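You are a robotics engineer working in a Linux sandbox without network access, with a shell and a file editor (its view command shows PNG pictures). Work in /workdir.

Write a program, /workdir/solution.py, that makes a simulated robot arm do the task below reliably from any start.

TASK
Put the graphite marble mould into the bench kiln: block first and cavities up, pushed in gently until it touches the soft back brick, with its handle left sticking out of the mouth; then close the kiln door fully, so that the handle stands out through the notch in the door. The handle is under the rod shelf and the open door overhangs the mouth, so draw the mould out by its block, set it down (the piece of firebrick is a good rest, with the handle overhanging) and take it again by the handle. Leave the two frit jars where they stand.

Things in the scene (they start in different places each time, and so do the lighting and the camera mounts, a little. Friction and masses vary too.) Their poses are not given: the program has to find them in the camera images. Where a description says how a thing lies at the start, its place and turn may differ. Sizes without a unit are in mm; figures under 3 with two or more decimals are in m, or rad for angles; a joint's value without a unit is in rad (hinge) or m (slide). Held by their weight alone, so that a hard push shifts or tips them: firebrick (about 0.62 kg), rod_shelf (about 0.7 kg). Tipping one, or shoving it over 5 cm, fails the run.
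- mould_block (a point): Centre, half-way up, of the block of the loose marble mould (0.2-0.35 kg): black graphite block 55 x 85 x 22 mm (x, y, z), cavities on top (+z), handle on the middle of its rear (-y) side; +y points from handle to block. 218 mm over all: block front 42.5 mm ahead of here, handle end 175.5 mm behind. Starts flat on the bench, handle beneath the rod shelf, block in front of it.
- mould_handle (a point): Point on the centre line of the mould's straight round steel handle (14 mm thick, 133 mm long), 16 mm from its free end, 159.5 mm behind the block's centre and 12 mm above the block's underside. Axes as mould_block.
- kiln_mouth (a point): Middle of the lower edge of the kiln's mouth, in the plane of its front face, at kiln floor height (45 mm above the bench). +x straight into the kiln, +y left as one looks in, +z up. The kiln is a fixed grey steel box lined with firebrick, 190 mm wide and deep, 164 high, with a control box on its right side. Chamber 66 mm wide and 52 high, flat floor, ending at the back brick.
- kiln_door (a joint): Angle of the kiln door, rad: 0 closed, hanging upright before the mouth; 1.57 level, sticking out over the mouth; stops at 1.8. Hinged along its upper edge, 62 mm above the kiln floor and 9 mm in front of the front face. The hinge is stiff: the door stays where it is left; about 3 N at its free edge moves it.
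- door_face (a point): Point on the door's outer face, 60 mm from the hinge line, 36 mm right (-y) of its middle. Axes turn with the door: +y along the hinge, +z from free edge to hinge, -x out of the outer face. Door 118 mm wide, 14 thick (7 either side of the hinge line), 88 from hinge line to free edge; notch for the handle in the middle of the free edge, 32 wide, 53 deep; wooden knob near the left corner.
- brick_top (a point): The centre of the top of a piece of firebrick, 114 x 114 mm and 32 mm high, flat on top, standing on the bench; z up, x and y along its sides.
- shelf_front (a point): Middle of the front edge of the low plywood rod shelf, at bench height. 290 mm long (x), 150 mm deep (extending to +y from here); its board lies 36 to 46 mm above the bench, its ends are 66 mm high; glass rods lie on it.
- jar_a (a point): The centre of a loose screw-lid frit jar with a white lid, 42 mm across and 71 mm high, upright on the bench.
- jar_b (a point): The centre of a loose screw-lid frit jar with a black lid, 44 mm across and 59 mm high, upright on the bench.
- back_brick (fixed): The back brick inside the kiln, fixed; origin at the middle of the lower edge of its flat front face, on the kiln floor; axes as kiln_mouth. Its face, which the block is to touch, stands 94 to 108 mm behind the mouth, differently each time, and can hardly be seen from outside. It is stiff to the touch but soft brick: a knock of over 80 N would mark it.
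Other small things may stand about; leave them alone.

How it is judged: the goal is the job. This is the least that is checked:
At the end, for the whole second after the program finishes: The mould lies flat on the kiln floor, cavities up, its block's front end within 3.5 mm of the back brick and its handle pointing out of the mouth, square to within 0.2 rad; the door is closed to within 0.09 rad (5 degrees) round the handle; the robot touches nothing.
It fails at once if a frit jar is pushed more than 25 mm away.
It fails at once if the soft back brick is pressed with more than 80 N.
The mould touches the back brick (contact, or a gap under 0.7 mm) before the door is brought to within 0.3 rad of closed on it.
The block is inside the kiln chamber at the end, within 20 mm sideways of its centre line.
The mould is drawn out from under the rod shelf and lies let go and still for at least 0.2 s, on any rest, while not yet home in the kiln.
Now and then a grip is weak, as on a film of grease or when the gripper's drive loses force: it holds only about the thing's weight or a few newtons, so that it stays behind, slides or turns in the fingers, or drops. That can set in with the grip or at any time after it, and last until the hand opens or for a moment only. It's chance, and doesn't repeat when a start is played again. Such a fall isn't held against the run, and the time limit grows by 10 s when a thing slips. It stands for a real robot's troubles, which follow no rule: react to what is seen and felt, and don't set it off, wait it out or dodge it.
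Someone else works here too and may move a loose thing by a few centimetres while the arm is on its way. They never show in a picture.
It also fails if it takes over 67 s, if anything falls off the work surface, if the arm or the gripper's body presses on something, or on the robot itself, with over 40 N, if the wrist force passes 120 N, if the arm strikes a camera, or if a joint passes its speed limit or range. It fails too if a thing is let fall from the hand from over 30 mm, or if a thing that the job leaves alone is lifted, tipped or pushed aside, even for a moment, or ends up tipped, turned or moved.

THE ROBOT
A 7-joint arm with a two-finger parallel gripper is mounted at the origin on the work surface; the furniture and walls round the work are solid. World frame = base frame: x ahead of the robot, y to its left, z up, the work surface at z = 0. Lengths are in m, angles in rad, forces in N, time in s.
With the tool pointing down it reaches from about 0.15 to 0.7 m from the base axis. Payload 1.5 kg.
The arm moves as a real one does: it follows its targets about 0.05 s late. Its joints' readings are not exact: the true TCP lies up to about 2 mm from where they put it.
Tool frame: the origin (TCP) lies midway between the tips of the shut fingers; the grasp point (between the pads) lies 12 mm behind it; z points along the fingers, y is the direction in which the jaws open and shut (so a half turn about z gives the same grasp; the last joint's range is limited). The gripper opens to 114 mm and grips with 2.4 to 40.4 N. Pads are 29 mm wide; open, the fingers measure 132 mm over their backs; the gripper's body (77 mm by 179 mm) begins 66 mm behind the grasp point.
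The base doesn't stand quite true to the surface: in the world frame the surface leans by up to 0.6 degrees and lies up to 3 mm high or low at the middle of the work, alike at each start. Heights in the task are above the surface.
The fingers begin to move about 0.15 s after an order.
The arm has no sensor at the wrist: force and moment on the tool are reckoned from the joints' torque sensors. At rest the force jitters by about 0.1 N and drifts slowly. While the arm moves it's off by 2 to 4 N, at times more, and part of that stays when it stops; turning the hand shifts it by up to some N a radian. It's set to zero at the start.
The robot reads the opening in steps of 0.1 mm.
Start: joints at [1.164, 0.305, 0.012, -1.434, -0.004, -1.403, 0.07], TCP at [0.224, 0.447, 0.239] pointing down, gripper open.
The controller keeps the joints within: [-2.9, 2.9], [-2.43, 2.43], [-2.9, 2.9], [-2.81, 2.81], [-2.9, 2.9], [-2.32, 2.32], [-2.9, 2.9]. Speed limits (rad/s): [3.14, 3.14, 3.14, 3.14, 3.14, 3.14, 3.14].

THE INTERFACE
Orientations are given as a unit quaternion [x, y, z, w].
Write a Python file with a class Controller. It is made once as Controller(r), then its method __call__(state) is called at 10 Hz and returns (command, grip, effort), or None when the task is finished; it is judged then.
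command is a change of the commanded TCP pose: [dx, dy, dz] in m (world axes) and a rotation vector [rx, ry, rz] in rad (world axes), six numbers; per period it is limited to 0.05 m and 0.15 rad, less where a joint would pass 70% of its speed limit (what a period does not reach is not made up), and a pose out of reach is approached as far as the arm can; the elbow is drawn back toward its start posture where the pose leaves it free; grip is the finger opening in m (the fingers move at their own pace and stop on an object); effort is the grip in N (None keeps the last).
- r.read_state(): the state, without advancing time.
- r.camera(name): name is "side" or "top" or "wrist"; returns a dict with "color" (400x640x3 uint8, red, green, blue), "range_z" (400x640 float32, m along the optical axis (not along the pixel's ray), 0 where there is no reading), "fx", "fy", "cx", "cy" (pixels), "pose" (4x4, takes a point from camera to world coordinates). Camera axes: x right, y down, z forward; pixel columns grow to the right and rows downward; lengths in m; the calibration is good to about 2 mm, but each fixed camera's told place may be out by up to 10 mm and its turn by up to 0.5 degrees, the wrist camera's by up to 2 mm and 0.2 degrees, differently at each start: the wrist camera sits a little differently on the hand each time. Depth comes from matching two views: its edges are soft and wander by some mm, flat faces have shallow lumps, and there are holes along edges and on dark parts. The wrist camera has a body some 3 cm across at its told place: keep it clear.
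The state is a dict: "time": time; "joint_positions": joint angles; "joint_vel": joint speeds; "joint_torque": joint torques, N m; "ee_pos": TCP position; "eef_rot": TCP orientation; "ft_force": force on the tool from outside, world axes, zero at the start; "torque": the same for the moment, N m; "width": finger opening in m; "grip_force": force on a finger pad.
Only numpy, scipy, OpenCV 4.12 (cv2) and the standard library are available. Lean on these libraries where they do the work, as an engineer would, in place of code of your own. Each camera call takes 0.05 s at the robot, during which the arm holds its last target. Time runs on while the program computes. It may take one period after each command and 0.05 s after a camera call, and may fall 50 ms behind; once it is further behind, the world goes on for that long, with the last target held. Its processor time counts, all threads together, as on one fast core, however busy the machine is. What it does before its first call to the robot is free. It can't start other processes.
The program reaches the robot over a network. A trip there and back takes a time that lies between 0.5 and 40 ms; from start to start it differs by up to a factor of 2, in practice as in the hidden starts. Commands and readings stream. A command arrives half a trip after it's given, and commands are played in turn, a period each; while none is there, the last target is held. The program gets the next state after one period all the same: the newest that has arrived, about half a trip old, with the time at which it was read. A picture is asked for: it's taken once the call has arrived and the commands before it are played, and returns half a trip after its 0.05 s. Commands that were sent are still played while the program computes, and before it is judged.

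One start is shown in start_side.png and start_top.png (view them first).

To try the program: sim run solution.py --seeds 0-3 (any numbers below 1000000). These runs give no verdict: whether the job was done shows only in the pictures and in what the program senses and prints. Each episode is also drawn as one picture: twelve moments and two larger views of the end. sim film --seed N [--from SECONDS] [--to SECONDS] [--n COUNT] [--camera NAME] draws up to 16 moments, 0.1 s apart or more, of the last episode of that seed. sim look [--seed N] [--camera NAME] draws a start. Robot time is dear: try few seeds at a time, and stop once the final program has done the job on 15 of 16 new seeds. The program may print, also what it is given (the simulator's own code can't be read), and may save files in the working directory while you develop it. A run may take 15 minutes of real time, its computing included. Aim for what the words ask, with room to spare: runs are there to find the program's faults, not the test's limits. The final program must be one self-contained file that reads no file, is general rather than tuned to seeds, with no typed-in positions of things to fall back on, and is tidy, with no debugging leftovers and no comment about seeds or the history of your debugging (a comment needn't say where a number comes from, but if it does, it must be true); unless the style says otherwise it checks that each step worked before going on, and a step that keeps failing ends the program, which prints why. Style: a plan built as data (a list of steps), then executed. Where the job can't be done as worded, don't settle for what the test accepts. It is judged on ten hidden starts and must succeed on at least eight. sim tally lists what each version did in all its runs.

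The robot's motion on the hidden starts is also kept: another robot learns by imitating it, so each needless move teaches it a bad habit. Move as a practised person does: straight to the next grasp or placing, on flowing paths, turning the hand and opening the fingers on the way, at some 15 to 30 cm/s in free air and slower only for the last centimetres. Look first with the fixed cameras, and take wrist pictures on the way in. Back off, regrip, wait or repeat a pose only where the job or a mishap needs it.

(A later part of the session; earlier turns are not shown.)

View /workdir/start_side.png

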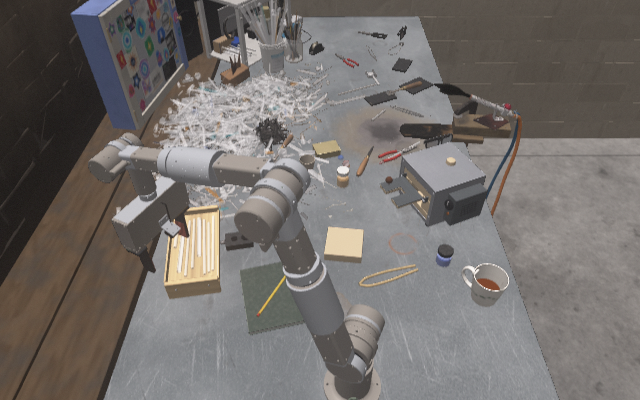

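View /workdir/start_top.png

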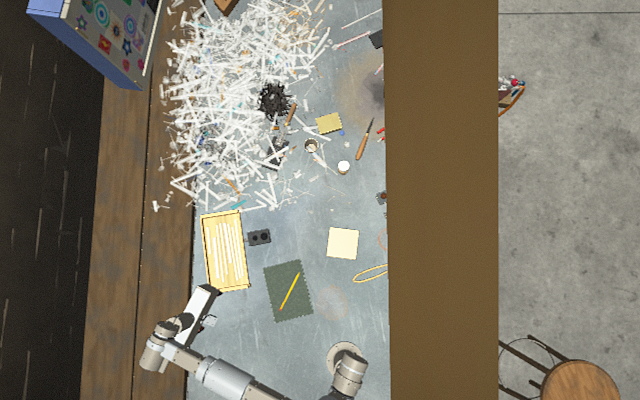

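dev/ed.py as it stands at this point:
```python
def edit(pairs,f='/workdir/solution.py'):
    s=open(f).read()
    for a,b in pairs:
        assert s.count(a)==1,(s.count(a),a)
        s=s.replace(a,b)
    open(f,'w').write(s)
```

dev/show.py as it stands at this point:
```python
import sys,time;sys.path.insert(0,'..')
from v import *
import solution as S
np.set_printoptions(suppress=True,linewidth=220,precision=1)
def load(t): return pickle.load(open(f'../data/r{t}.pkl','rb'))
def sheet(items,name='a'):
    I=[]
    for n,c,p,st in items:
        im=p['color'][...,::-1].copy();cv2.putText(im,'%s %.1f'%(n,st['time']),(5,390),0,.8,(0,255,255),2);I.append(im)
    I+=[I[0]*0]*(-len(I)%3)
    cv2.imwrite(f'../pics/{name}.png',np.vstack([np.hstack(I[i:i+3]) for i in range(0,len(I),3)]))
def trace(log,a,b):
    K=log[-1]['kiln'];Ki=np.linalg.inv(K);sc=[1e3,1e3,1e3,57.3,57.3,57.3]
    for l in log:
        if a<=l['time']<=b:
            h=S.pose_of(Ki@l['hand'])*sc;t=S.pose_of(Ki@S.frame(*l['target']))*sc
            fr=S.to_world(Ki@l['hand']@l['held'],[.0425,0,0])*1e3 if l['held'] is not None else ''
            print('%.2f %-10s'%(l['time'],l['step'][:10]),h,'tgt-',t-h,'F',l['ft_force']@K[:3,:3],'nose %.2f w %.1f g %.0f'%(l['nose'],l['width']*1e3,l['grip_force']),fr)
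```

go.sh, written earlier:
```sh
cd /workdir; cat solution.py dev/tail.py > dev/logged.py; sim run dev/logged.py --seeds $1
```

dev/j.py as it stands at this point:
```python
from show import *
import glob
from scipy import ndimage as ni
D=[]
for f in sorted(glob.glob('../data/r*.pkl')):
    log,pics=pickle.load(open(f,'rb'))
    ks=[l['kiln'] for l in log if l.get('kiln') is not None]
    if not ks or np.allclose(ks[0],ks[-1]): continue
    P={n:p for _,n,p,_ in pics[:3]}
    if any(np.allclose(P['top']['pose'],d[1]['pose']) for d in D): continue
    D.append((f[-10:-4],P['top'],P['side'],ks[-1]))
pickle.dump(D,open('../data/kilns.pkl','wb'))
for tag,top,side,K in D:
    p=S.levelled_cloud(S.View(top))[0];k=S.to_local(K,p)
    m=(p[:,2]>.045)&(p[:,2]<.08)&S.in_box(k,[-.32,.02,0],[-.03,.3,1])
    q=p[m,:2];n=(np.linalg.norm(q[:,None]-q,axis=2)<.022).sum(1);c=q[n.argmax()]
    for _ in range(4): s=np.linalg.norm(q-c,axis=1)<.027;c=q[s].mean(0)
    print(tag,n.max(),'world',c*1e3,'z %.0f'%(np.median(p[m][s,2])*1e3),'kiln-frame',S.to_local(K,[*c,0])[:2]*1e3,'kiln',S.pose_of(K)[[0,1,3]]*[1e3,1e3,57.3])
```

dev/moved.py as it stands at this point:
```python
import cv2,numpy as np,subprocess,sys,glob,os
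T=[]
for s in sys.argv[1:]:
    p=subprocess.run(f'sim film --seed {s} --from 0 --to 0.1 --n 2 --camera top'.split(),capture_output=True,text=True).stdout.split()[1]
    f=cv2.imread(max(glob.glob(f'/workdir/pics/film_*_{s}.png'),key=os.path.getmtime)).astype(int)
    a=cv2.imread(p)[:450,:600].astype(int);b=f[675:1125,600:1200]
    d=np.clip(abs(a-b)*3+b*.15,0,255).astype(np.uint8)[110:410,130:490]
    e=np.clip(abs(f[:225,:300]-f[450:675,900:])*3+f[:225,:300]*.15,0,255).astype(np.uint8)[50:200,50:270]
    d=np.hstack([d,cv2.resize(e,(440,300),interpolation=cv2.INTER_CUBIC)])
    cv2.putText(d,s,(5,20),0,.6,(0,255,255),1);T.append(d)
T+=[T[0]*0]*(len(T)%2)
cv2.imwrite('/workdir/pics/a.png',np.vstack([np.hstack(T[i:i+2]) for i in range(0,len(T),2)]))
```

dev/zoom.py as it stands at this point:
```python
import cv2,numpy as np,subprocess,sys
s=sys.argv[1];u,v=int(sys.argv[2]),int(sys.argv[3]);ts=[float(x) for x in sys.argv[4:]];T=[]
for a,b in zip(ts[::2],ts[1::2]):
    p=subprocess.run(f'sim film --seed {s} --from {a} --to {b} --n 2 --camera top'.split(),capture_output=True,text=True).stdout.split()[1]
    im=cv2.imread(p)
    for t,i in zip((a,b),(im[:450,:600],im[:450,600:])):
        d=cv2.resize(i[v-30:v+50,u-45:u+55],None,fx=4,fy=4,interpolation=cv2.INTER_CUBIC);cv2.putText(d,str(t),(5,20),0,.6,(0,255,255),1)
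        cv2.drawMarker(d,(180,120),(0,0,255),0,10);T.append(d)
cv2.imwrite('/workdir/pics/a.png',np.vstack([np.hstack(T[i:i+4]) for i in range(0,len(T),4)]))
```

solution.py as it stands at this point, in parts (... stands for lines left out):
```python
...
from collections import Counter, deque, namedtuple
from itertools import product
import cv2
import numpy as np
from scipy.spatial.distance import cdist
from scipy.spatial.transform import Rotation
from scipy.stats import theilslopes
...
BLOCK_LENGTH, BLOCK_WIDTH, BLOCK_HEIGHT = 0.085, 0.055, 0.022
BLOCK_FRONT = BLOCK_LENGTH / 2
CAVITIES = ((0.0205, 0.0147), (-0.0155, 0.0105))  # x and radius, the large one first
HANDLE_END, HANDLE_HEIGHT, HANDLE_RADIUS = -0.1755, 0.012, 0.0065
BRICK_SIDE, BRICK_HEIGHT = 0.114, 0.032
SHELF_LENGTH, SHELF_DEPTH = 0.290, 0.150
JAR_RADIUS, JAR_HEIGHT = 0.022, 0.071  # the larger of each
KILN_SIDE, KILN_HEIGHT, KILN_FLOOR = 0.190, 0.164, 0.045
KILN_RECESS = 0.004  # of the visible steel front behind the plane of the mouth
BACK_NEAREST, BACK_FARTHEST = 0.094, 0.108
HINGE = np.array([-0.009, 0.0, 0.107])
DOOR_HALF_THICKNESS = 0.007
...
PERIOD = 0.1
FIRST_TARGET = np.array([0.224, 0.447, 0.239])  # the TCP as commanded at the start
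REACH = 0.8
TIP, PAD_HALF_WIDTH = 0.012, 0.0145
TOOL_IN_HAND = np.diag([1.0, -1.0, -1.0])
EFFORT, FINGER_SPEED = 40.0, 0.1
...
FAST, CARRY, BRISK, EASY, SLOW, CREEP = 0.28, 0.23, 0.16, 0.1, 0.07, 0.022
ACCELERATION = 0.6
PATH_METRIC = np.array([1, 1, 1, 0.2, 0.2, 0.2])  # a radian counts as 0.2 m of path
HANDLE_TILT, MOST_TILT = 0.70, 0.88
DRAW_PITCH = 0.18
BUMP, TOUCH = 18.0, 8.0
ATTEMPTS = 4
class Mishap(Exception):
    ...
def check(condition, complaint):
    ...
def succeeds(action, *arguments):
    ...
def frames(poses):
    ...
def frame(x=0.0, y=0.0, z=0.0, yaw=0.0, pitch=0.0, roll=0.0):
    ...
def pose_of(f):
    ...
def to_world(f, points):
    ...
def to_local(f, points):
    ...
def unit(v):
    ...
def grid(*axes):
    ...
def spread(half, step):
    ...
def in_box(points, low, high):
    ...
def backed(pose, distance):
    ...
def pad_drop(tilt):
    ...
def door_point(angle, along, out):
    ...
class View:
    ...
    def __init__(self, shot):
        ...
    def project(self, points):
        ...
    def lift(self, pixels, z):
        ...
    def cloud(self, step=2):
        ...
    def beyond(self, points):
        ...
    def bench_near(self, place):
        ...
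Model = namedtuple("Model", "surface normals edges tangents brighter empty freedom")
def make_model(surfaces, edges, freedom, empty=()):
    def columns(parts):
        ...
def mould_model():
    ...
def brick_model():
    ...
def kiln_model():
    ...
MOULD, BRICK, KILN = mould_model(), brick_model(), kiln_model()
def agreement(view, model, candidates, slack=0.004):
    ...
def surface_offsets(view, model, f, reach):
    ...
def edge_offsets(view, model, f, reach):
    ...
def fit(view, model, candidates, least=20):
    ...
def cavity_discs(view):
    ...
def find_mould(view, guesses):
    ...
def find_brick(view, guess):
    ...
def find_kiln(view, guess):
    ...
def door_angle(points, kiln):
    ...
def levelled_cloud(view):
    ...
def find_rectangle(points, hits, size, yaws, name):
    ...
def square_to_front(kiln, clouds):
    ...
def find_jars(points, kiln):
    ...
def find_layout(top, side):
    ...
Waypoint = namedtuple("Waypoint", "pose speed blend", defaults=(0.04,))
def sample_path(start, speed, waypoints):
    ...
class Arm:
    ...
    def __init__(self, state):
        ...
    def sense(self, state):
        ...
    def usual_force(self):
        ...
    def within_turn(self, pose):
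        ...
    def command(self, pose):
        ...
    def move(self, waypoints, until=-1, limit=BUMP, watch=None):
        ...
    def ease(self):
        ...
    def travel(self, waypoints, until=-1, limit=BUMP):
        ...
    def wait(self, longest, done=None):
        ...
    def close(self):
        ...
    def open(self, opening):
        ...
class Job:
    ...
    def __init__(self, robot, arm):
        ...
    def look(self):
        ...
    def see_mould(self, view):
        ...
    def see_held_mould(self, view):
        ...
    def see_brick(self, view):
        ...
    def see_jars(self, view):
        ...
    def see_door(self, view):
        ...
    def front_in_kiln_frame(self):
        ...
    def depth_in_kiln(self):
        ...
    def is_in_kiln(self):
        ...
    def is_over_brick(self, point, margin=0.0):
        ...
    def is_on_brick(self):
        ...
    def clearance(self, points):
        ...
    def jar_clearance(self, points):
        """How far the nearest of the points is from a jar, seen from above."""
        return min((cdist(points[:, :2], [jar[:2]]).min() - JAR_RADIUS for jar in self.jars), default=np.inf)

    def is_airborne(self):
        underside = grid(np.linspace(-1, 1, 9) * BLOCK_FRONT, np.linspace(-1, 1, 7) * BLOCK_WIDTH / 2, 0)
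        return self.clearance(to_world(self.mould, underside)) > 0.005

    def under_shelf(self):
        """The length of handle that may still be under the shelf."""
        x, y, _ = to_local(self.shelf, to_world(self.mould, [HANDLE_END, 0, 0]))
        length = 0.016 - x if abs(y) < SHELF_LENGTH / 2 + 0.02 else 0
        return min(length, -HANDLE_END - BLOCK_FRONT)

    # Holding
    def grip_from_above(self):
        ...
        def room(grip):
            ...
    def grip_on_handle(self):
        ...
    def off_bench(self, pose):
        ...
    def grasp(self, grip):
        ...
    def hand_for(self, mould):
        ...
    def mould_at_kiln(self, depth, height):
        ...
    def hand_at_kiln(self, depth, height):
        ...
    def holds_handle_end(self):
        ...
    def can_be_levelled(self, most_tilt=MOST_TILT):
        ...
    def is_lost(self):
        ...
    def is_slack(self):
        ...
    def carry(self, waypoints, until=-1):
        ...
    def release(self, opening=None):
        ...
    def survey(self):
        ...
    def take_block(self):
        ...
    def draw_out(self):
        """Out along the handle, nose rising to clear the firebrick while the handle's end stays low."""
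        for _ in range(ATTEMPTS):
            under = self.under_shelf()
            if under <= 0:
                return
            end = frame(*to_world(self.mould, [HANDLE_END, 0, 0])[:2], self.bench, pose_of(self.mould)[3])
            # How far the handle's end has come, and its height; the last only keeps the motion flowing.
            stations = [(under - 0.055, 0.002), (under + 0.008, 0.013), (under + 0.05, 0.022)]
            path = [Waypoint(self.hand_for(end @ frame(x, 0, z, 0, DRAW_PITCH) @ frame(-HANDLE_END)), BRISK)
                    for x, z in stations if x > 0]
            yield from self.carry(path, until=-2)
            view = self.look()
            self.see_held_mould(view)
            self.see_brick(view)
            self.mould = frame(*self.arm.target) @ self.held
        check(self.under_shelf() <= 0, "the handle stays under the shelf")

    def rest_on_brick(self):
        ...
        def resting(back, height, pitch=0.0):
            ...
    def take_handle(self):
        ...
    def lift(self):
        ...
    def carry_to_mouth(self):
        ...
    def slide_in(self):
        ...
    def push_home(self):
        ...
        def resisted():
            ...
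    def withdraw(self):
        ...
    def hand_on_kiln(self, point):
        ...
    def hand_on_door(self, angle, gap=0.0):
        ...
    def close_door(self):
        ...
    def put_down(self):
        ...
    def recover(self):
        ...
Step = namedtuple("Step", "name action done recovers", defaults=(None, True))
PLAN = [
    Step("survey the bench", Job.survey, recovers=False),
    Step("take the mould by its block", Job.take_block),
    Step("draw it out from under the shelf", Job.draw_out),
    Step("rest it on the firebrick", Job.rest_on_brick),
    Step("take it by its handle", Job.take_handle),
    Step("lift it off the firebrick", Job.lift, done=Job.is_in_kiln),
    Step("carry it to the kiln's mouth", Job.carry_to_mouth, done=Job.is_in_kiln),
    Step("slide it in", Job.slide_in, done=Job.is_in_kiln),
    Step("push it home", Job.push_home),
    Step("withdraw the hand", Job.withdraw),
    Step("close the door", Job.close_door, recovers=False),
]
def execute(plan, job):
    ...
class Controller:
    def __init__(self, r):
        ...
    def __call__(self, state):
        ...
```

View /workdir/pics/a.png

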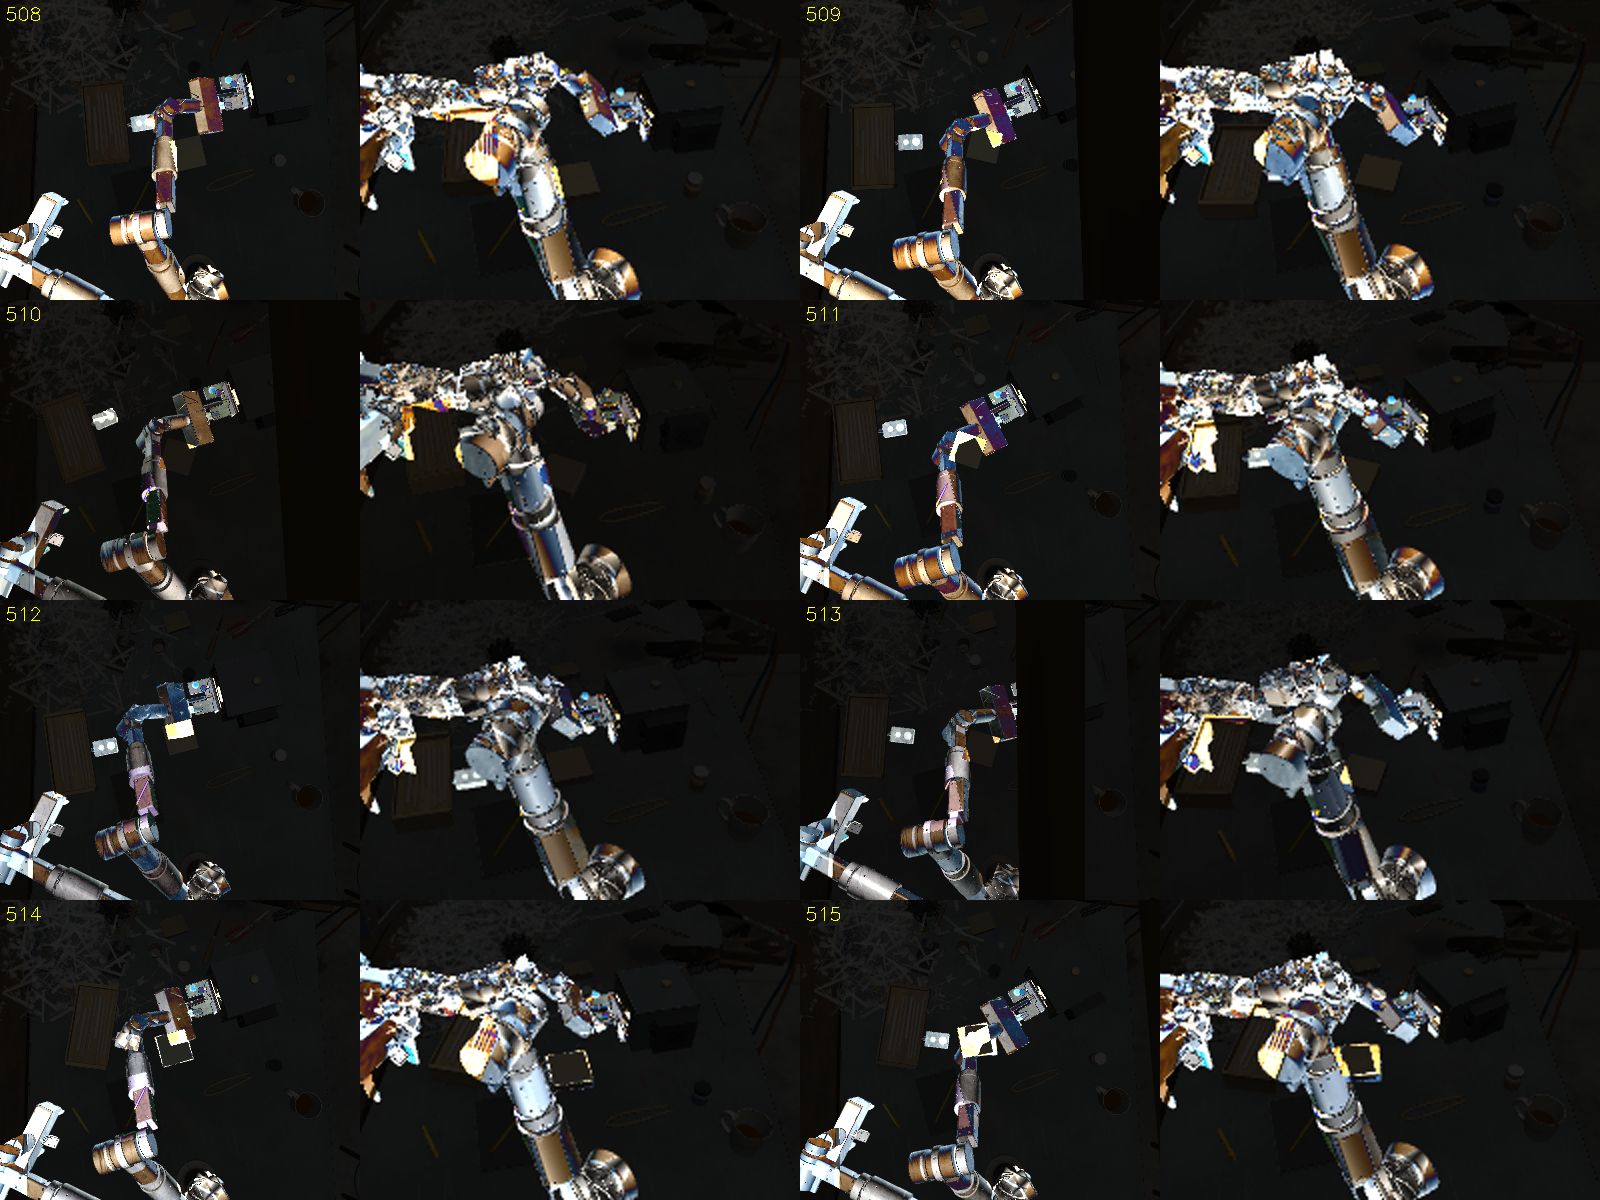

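```bash
cd /workdir && p=$(sim film --seed 515 --from 3.9 --to 6.9 --n 16 --camera wrist | awk '{print $2}'); cp $p pics/c.png; p=$(sim film --seed 514 --from 3.9 --to 6.9 --n 16 --camera wrist | awk '{print $2}'); cp $p pics/b.png; bash dev/go.sh 515 | cut -c1-130
```

View /workdir/pics/c.png

View /workdir/pics/b.png

```text
seed 515: ran (20.83 s, 0.12 s of it while the program computed)
  peaks (forces smoothed over 0.04 s; joint_speed as a share of its limit): {'wrist_N': 19.33, 'joint_speed': 0.45}
  printed:
    Done: block 103 mm into the kiln, door at 0.02 rad.
    652186
      0.0 survey          front [-354.7   11.9    0. ] ypr [-35.3  -0.    0. ] door 0.000
      4.6 take_block      front [-368.8   -2.     0.4] ypr [-35.2  -0.2   0.9] door 0.000
      5.7 draw_out        front [-262.9  -79.1   52.5] ypr [-35.2  10.7  -0.5] door 0.000
      7.5 rest_on_brick   front [-222.   -53.4   34.5] ypr [-0.1  0.   0.2] door 0.000
     10.1 take_handle     front [-219.7  -54.2   35.7] ypr [-0.3  0.4  0.1] door 0.000
     10.6 lift            front [-220.5  -55.2   57.7] ypr [ 0.  -0.3 -0. ] door 0.000
     11.8 carry_to_mouth  front [-51.2  17.1  53.9] ypr [-1.  -0.1  0.3] door 0.000
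     12.9 slide_in        front [12.6 -0.5 57. ] ypr [-0.1 -0.1 -0.1] door 0.000
     15.5 push_home       front [105.4   0.9  43.5] ypr [-0.3 -0.1  0.2] door 0.000
     16.0 withdraw        front [103.4   3.6  42.8] ypr [ 0.4 -0.4  0.1] door 1.603
     19.5 close_door      front [103.4   3.6  42.8] ypr [ 0.4 -0.4  0.1] door 0.019
seed 515 drawn, picture: /workdir/pics/film_100_515.png
1 run
```

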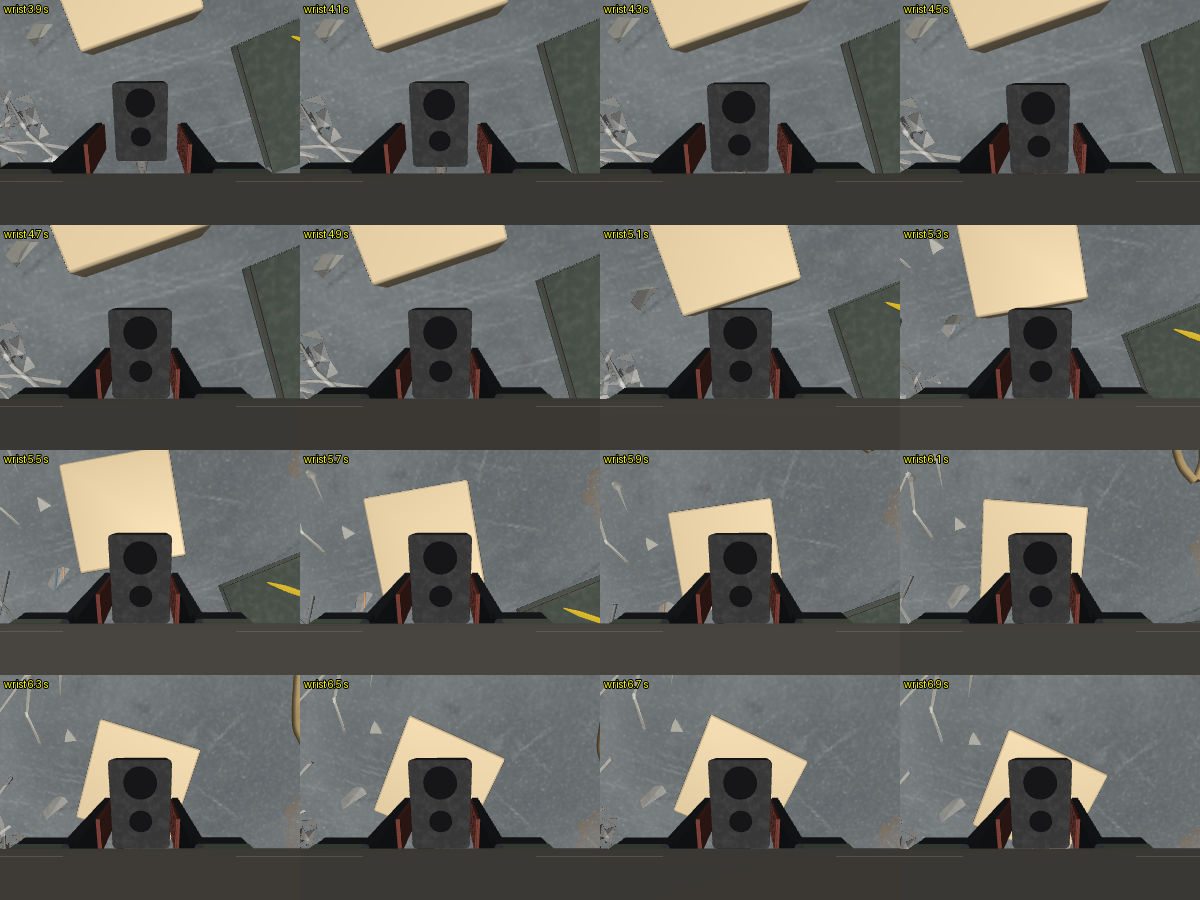

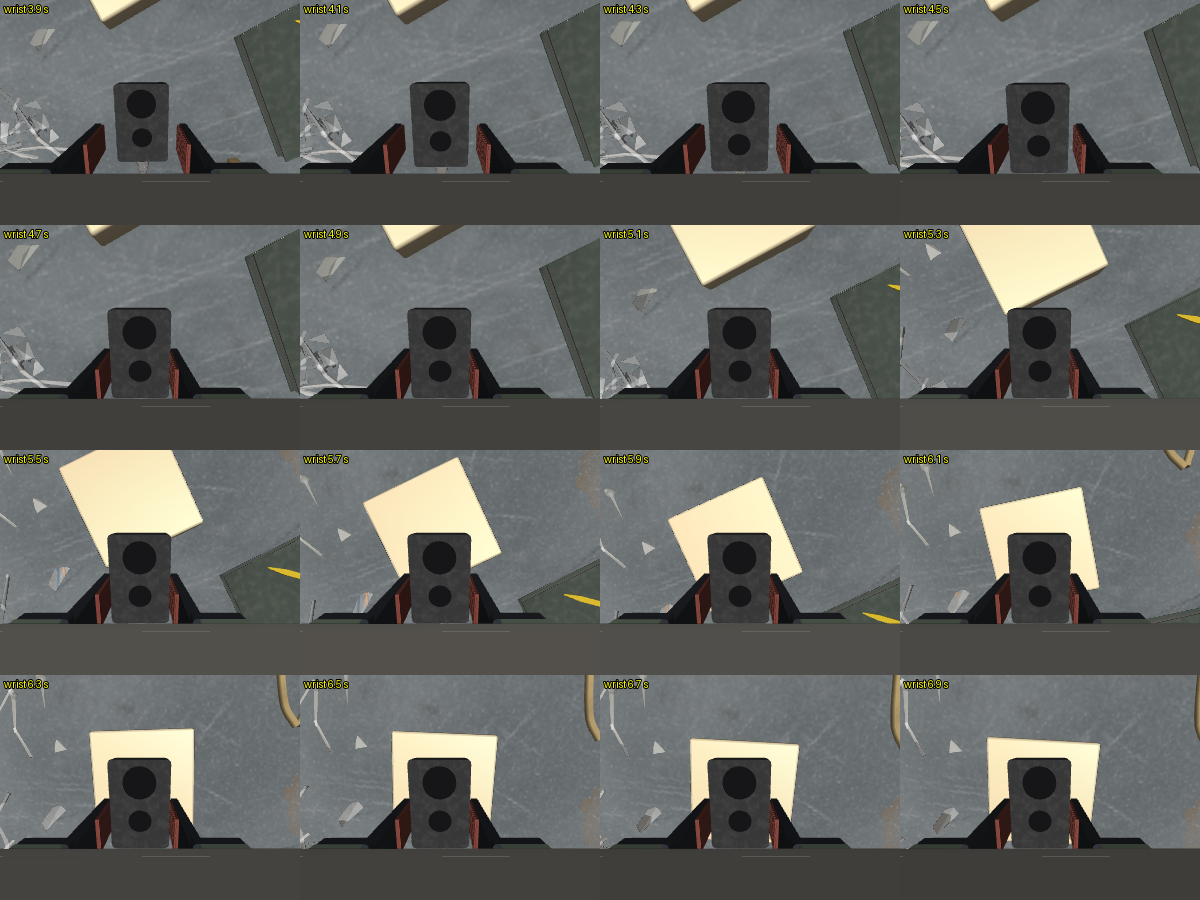

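```bash
cd /workdir/dev && cp ../solution.py solution_v26.py && python3 - <<'E'
from ed import edit
edit([
('''    def under_shelf(self):
''','''    def free_run(self):
        """How far the block can slide ahead before it meets the firebrick."""
        ahead = grid(BLOCK_FRONT + np.arange(0, 0.2, 0.004), spread(BLOCK_WIDTH / 2 + 0.012, 0.01), 0)
        on_brick = abs(to_local(self.brick, to_world(self.mould, ahead))[:, :2]).max(axis=1) < BRICK_SIDE / 2
        return ahead[on_brick, 0].min(initial=np.inf) - BLOCK_FRONT

    def under_shelf(self):
'''),
('''            # How far the handle's end has come, and its height; the last only keeps the motion flowing.
            stations = [(under - 0.055, 0.002), (under + 0.008, 0.013), (under + 0.05, 0.022)]
            path = [Waypoint(self.hand_for(end @ frame(x, 0, z, 0, DRAW_PITCH) @ frame(-HANDLE_END)), BRISK)
                    for x, z in stations if x > 0]
''','''            # The nearer the firebrick, the sooner the nose is up, and the lower the end dips under the shelf.
            early = np.clip((under - 0.025 - self.free_run()) / 0.055, 0, 1)
            # How far the handle's end has come, and its height; the last only keeps the motion flowing.
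            stations = [(under - 0.055 * (1 + early), 0.002 - 0.005 * early),
                        (under + 0.008, 0.013), (under + 0.05, 0.022)]
            path = [Waypoint(self.hand_for(end @ frame(x, 0, z, 0, DRAW_PITCH) @ frame(-HANDLE_END)),
                             BRISK, 0.04 - 0.025 * early) for x, z in stations if x > 0]
'''),
])
E
cat > n.py <<'E'
from show import *
import glob
for f in sorted(glob.glob('../data/r*.pkl')):
    log,pics=pickle.load(open(f,'rb'))
    a=[l for l in log if l['step']=='draw_out' and l['held'] is not None]
    if not a: continue
    P={n:p for _,n,p,_ in pics[:3]}
    j=S.Job(None,None);j.shelf,_,j.brick,_,_=S.find_layout(S.View(P['top']),S.View(P['side']));j.mould=a[0]['mould']
    u,r=j.under_shelf(),j.free_run();e=np.clip((u-.025-r)/.055,0,1)
    print(f[-10:-4],'under %.0f run %.0f early %.2f x1 %.0f'%(u*1e3,r*1e3,e,1e3*(u-.055*(1+e))))
E
python3 n.py; awk 'length>120' ../solution.py
```

```text
011156 under 133 run inf early 0.00 x1 78
012963 under 133 run 156 early 0.00 x1 78
015190 under 128 run inf early 0.00 x1 73
053991 under 131 run inf early 0.00 x1 76
079121 under 122 run 108 early 0.00 x1 67
094047 under 133 run 116 early 0.00 x1 78
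099930 under 133 run inf early 0.00 x1 78
165916 under 133 run inf early 0.00 x1 78
169680 under 133 run 136 early 0.00 x1 78
183187 under 116 run 140 early 0.00 x1 61
274773 under 128 run inf early 0.00 x1 73
284753 under 122 run 184 early 0.00 x1 67
325113 under 131 run inf early 0.00 x1 76
351337 under 133 run 144 early 0.00 x1 78
427066 under 118 run inf early 0.00 x1 63
436189 under 133 run inf early 0.00 x1 78
530514 under 126 run 96 early 0.09 x1 66
533030 under 122 run inf early 0.00 x1 67
564833 under 122 run inf early 0.00 x1 67
566133 under 114 run 176 early 0.00 x1 59
608823 under 127 run inf early 0.00 x1 72
612952 under 133 run 188 early 0.00 x1 78
644381 under 133 run inf early 0.00 x1 78
652186 under 133 run 40 early 1.00 x1 23
743032 under 122 run 188 early 0.00 x1 67
766968 under 116 run inf early 0.00 x1 61
769362 under 133 run inf early 0.00 x1 78
783291 under 133 run inf early 0.00 x1 78
807001 under 133 run inf early 0.00 x1 78
809035 under 114 run inf early 0.00 x1 59
878074 under 129 run 164 early 0.00 x1 74
894972 under 133 run 192 early 0.00 x1 78
945826 under 133 run 128 early 0.00 x1 78
```

```bash
cd /workdir && bash dev/go.sh 514,515 | grep -v "front" | cut -c1-130; sim tally | tail -2; cd dev; python3 -c "
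from show import *
log,pics=load('652186');trace(log,4.5,6.2)" | cut -c1-170
```

```text
seed 514: ran (20.74 s, 0.12 s of it while the program computed)
  peaks (forces smoothed over 0.04 s; joint_speed as a share of its limit): {'wrist_N': 11.77, 'joint_speed': 0.42}
  printed:
    Done: block 104 mm into the kiln, door at 0.01 rad.
    734540
seed 515: ran (20.97 s, 0.15 s of it while the program computed)
  peaks (forces smoothed over 0.04 s; joint_speed as a share of its limit): {'wrist_N': 14.15, 'joint_speed': 0.41}
  printed:
    Done: block 105 mm into the kiln, door at 0.02 rad.
    652186
seed 514 drawn, picture: /workdir/pics/film_102_514.png
seed 515 drawn, picture: /workdir/pics/film_102_515.png
2 run
version 28, dev/logged.py: 2 runs, on seeds 514-515; peak wrist force 14 N, highest fall 0 mm, largest shift of a thing to be left alone 0 mm
The program as it stands hasn't run.
4.56 take_block [-411.5   51.8   15.3  -36.4    0.2   -0.4] tgt- [-0.3  0.7  3.3  0.1 -0.2  0.2] F [-1.5  0.7 -0.7] nose 0.00 w 60.7 g 0 
4.66 draw_out   [-411.5   52.2   15.4  -36.4    0.2   -0.3] tgt- [ 0.5 -0.3  4.5  0.2  0.5  0.1] F [-2.  -0.2 -2.1] nose 0.00 w 54.8 g 40 [-365.6   18.3   -3. ]
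4.76 draw_out   [-411.2   51.3   15.9  -36.5    0.4   -0.4] tgt- [ 2.7 -1.2  7.9  0.2  2.   0.2] F [-0.8  1.7 -2.9] nose 0.00 w 54.8 g 40 [-365.3   17.3   -2.2]
4.86 draw_out   [-408.8   47.2   18.   -36.4    1.8   -0.6] tgt- [ 4.4 -0.  12.2  0.1  3.7  0.5] F [-1.2  0.9 -4.8] nose 0.00 w 54.8 g 40 [-362.6   12.8    1.4]
4.96 draw_out   [-407.3   44.6   25.4  -36.3    4.    -0.7] tgt- [ 7.4 -0.8 11.2  0.   4.5  0.6] F [-1.3  0.6 -4.2] nose 0.00 w 54.8 g 40 [-360.6   10.    10.9]
5.06 draw_out   [-403.9   45.8   33.8  -36.3    6.4    0. ] tgt- [10.4 -6.8  7.   0.   3.6 -0. ] F [-2.9  3.4 -3.1] nose 0.00 w 54.8 g 40 [-356.6   11.1   21.8]
5.16 draw_out   [-401.9   41.8   39.5  -36.     8.7   -0. ] tgt- [17.8 -9.7  3.8 -0.2  1.8  0. ] F [-2.9  0.7 -4.1] nose 0.00 w 54.8 g 40 [-354.1    7.1   29.8]
5.26 draw_out   [-394.7   38.    41.1  -35.6    9.9    0. ] tgt- [ 22.5 -14.6   4.2  -0.7   0.6  -0. ] F [-1.4  0.8 -5.9] nose 0.00 w 54.8 g 40 [-346.4    3.5   32.7]
5.36 draw_out   [-382.3   29.2   42.5  -36.    10.4   -0.1] tgt- [ 22.2 -14.7   4.8  -0.3   0.1   0.1] F [-1.8  0.9 -3.6] nose 0.00 w 54.8 g 40 [-334.2   -5.7   34.7]
5.46 draw_out   [-367.3   19.7   44.8  -36.2   10.6   -0. ] tgt- [ 19.4 -14.1   4.5  -0.1  -0.1   0. ] F [-3.3  1.2 -4.2] nose 0.00 w 54.8 g 40 [-319.4  -15.4   37.1]
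5.56 draw_out   [-352.8   10.3   47.3  -36.5   10.6   -0. ] tgt- [ 16.9 -13.6   4.1   0.2  -0.1   0. ] F [-2.3  1.1 -3.7] nose 0.00 w 54.8 g 40 [-305.   -25.    39.5]
5.66 draw_out   [-339.6    1.1   49.7  -36.7   10.6    0. ] tgt- [ 15.8 -13.2   3.7   0.5  -0.1  -0. ] F [-2.   2.2 -3.6] nose 0.00 w 54.8 g 40 [-292.   -34.4   42. ]
5.76 draw_out   [-328.8   -7.5   51.8  -36.6   10.5    0. ] tgt- [ 17.1 -13.5   3.6   0.3  -0.   -0. ] F [-2.8 -0.7 -3.1] nose 0.00 w 54.8 g 40 [-281.1  -43.    44.1]
5.86 draw_out   [-317.3  -16.3   54.   -36.5   10.5    0. ] tgt- [ 17.7 -13.5   3.9   0.3   0.   -0. ] F [-0.6  2.2 -5.5] nose 0.00 w 54.8 g 40 [-269.6  -51.7   46.2]
5.96 rest_on_br [-305.5  -25.2   56.2  -36.5   10.5    0. ] tgt- [ 6.1 -4.9  2.6  5.  -1.  -0. ] F [-1.6  0.9 -2.4] nose 0.00 w 54.8 g 40 [-258.8  -61.4   48.6]
6.12 rest_on_br [-297.9  -30.8   57.7  -34.5   10.     0. ] tgt- [-1.3  0.3  2.4  9.1 -1.8 -0. ] F [-2.1  1.9 -3.9] nose 0.00 w 54.8 g 40 [-250.   -65.3   49.6]
```

```bash
cd /workdir && sim run solution.py --seeds 600-607 | grep -v "printed:\|drawn" | cut -c1-160; sim tally | tail -1
```

```text
seed 600: ran (21.52 s, 0.14 s of it while the program computed)
  peaks (forces smoothed over 0.04 s; joint_speed as a share of its limit): {'wrist_N': 17.44, 'joint_speed': 0.45}
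    Could not draw it out from under the shelf: the grip failed or the mould struck something.
    Done: block 102 mm into the kiln, door at 0.04 rad.
seed 601: ran (21.04 s, 0.14 s of it while the program computed)
  peaks (forces smoothed over 0.04 s; joint_speed as a share of its limit): {'wrist_N': 15.7, 'joint_speed': 0.47}
    Done: block 105 mm into the kiln, door at 0.02 rad.
seed 602: ran (20.19 s, 0.12 s of it while the program computed)
  peaks (forces smoothed over 0.04 s; joint_speed as a share of its limit): {'wrist_N': 14.25, 'joint_speed': 0.46}
    Done: block 96 mm into the kiln, door at 0.02 rad.
seed 603: ran (20.27 s, 0.07 s of it while the program computed)
  peaks (forces smoothed over 0.04 s; joint_speed as a share of its limit): {'wrist_N': 11.71, 'joint_speed': 0.47}
    Done: block 97 mm into the kiln, door at 0.01 rad.
seed 604: ran (21.57 s, 0.12 s of it while the program computed)
  peaks (forces smoothed over 0.04 s; joint_speed as a share of its limit): {'wrist_N': 12.72, 'joint_speed': 0.41}
    Done: block 105 mm into the kiln, door at 0.02 rad.
seed 605: ran (20.66 s, 0.13 s of it while the program computed)
  peaks (forces smoothed over 0.04 s; joint_speed as a share of its limit): {'wrist_N': 13.54, 'joint_speed': 0.48}
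    Done: block 99 mm into the kiln, door at 0.01 rad.
seed 606: ran (20.19 s, 0.13 s of it while the program computed)
  peaks (forces smoothed over 0.04 s; joint_speed as a share of its limit): {'wrist_N': 10.13, 'joint_speed': 0.4}
    Done: block 97 mm into the kiln, door at 0.02 rad.
seed 607: ran (20.69 s, 0.12 s of it while the program computed)
  peaks (forces smoothed over 0.04 s; joint_speed as a share of its limit): {'wrist_N': 11.85, 'joint_speed': 0.37}
    Done: block 99 mm into the kiln, door at 0.01 rad.
8 run
version 29, solution.py as it stands: 8 runs, on seeds 600-607; peak wrist force 17 N, highest fall 0 mm, largest shift of a thing to be left alone 0 mm
```

```bash
cd /workdir && sim run solution.py --seeds 608-615 | grep -v "printed:\|drawn" | cut -c1-160; sim tally | tail -1
p=$(sim film --seed 600 --from 4.0 --to 7.0 --n 16 --camera wrist | awk '{print $2}'); cp $p pics/c.png
python3 - <<'E'
import cv2,numpy as np,glob,os
T=[]
for s in range(600,616):
    f=cv2.imread(max(glob.glob(f'pics/film_*_{s}.png'),key=os.path.getmtime))[675:1030,60:540]
    f=cv2.resize(f,(400,296));cv2.putText(f,str(s),(5,288),0,.7,(0,255,255),2);T.append(f)
cv2.imwrite('pics/a.png',np.vstack([np.hstack(T[i:i+4]) for i in range(0,16,4)]))
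E
```

View /workdir/pics/a.png

View /workdir/pics/c.png

```text
seed 608: ran (21.48 s, 0.17 s of it while the program computed)
  peaks (forces smoothed over 0.04 s; joint_speed as a share of its limit): {'wrist_N': 10.18, 'joint_speed': 0.39}
    Done: block 109 mm into the kiln, door at 0.02 rad.
seed 609: ran (20.72 s, 0.21 s of it while the program computed)
  peaks (forces smoothed over 0.04 s; joint_speed as a share of its limit): {'wrist_N': 10.12, 'joint_speed': 0.46}
    Done: block 108 mm into the kiln, door at 0.00 rad.
seed 610: ran (21.38 s, 0.19 s of it while the program computed)
  peaks (forces smoothed over 0.04 s; joint_speed as a share of its limit): {'wrist_N': 11.9, 'joint_speed': 0.44}
    Done: block 97 mm into the kiln, door at 0.02 rad.
seed 611: ran (21.11 s, 0.18 s of it while the program computed)
  peaks (forces smoothed over 0.04 s; joint_speed as a share of its limit): {'wrist_N': 10.56, 'joint_speed': 0.4}
    Done: block 101 mm into the kiln, door at 0.02 rad.
seed 612: ran (20.36 s, 0.13 s of it while the program computed)
  peaks (forces smoothed over 0.04 s; joint_speed as a share of its limit): {'wrist_N': 12.1, 'joint_speed': 0.38}
    Done: block 102 mm into the kiln, door at 0.02 rad.
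seed 613: ran (20.53 s, 0.12 s of it while the program computed)
  peaks (forces smoothed over 0.04 s; joint_speed as a share of its limit): {'wrist_N': 11.86, 'joint_speed': 0.47}
    Done: block 102 mm into the kiln, door at 0.02 rad.
seed 614: ran (20.09 s, 0.14 s of it while the program computed)
  peaks (forces smoothed over 0.04 s; joint_speed as a share of its limit): {'wrist_N': 13.5, 'joint_speed': 0.39}
    Done: block 99 mm into the kiln, door at 0.01 rad.
seed 615: ran (21.03 s, 0.15 s of it while the program computed)
  peaks (forces smoothed over 0.04 s; joint_speed as a share of its limit): {'wrist_N': 11.59, 'joint_speed': 0.46}
    Done: block 102 mm into the kiln, door at 0.03 rad.
8 run
version 29, solution.py as it stands: 16 runs, on seeds 600-615; peak wrist force 17 N, highest fall 0 mm, largest shift of a thing to be left alone 0 mm
```

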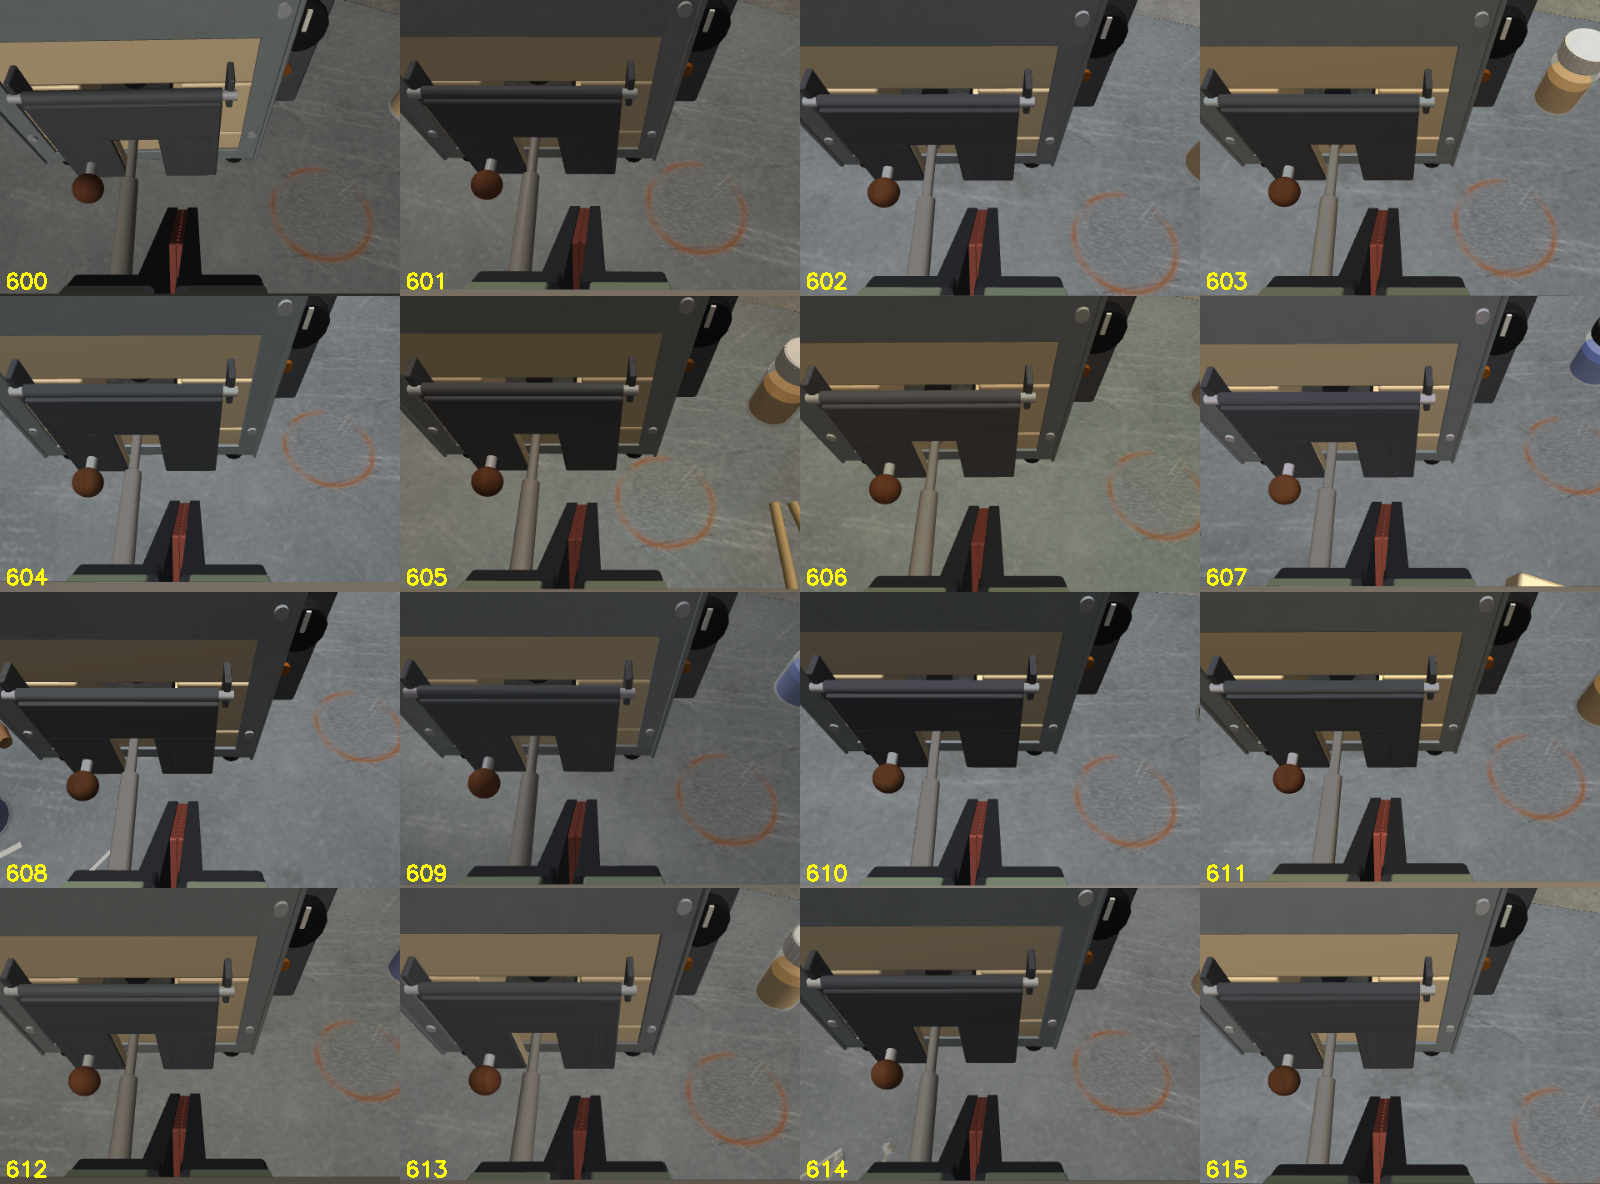

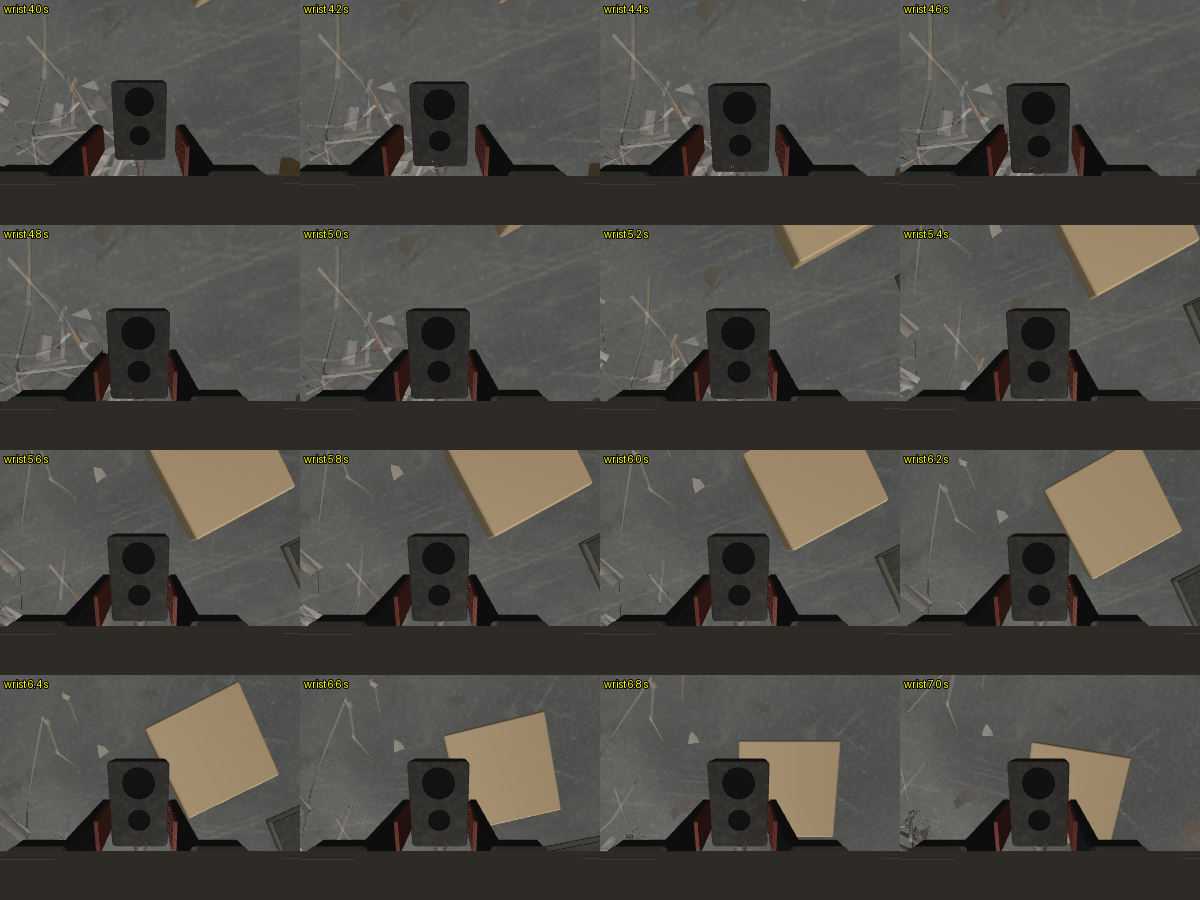

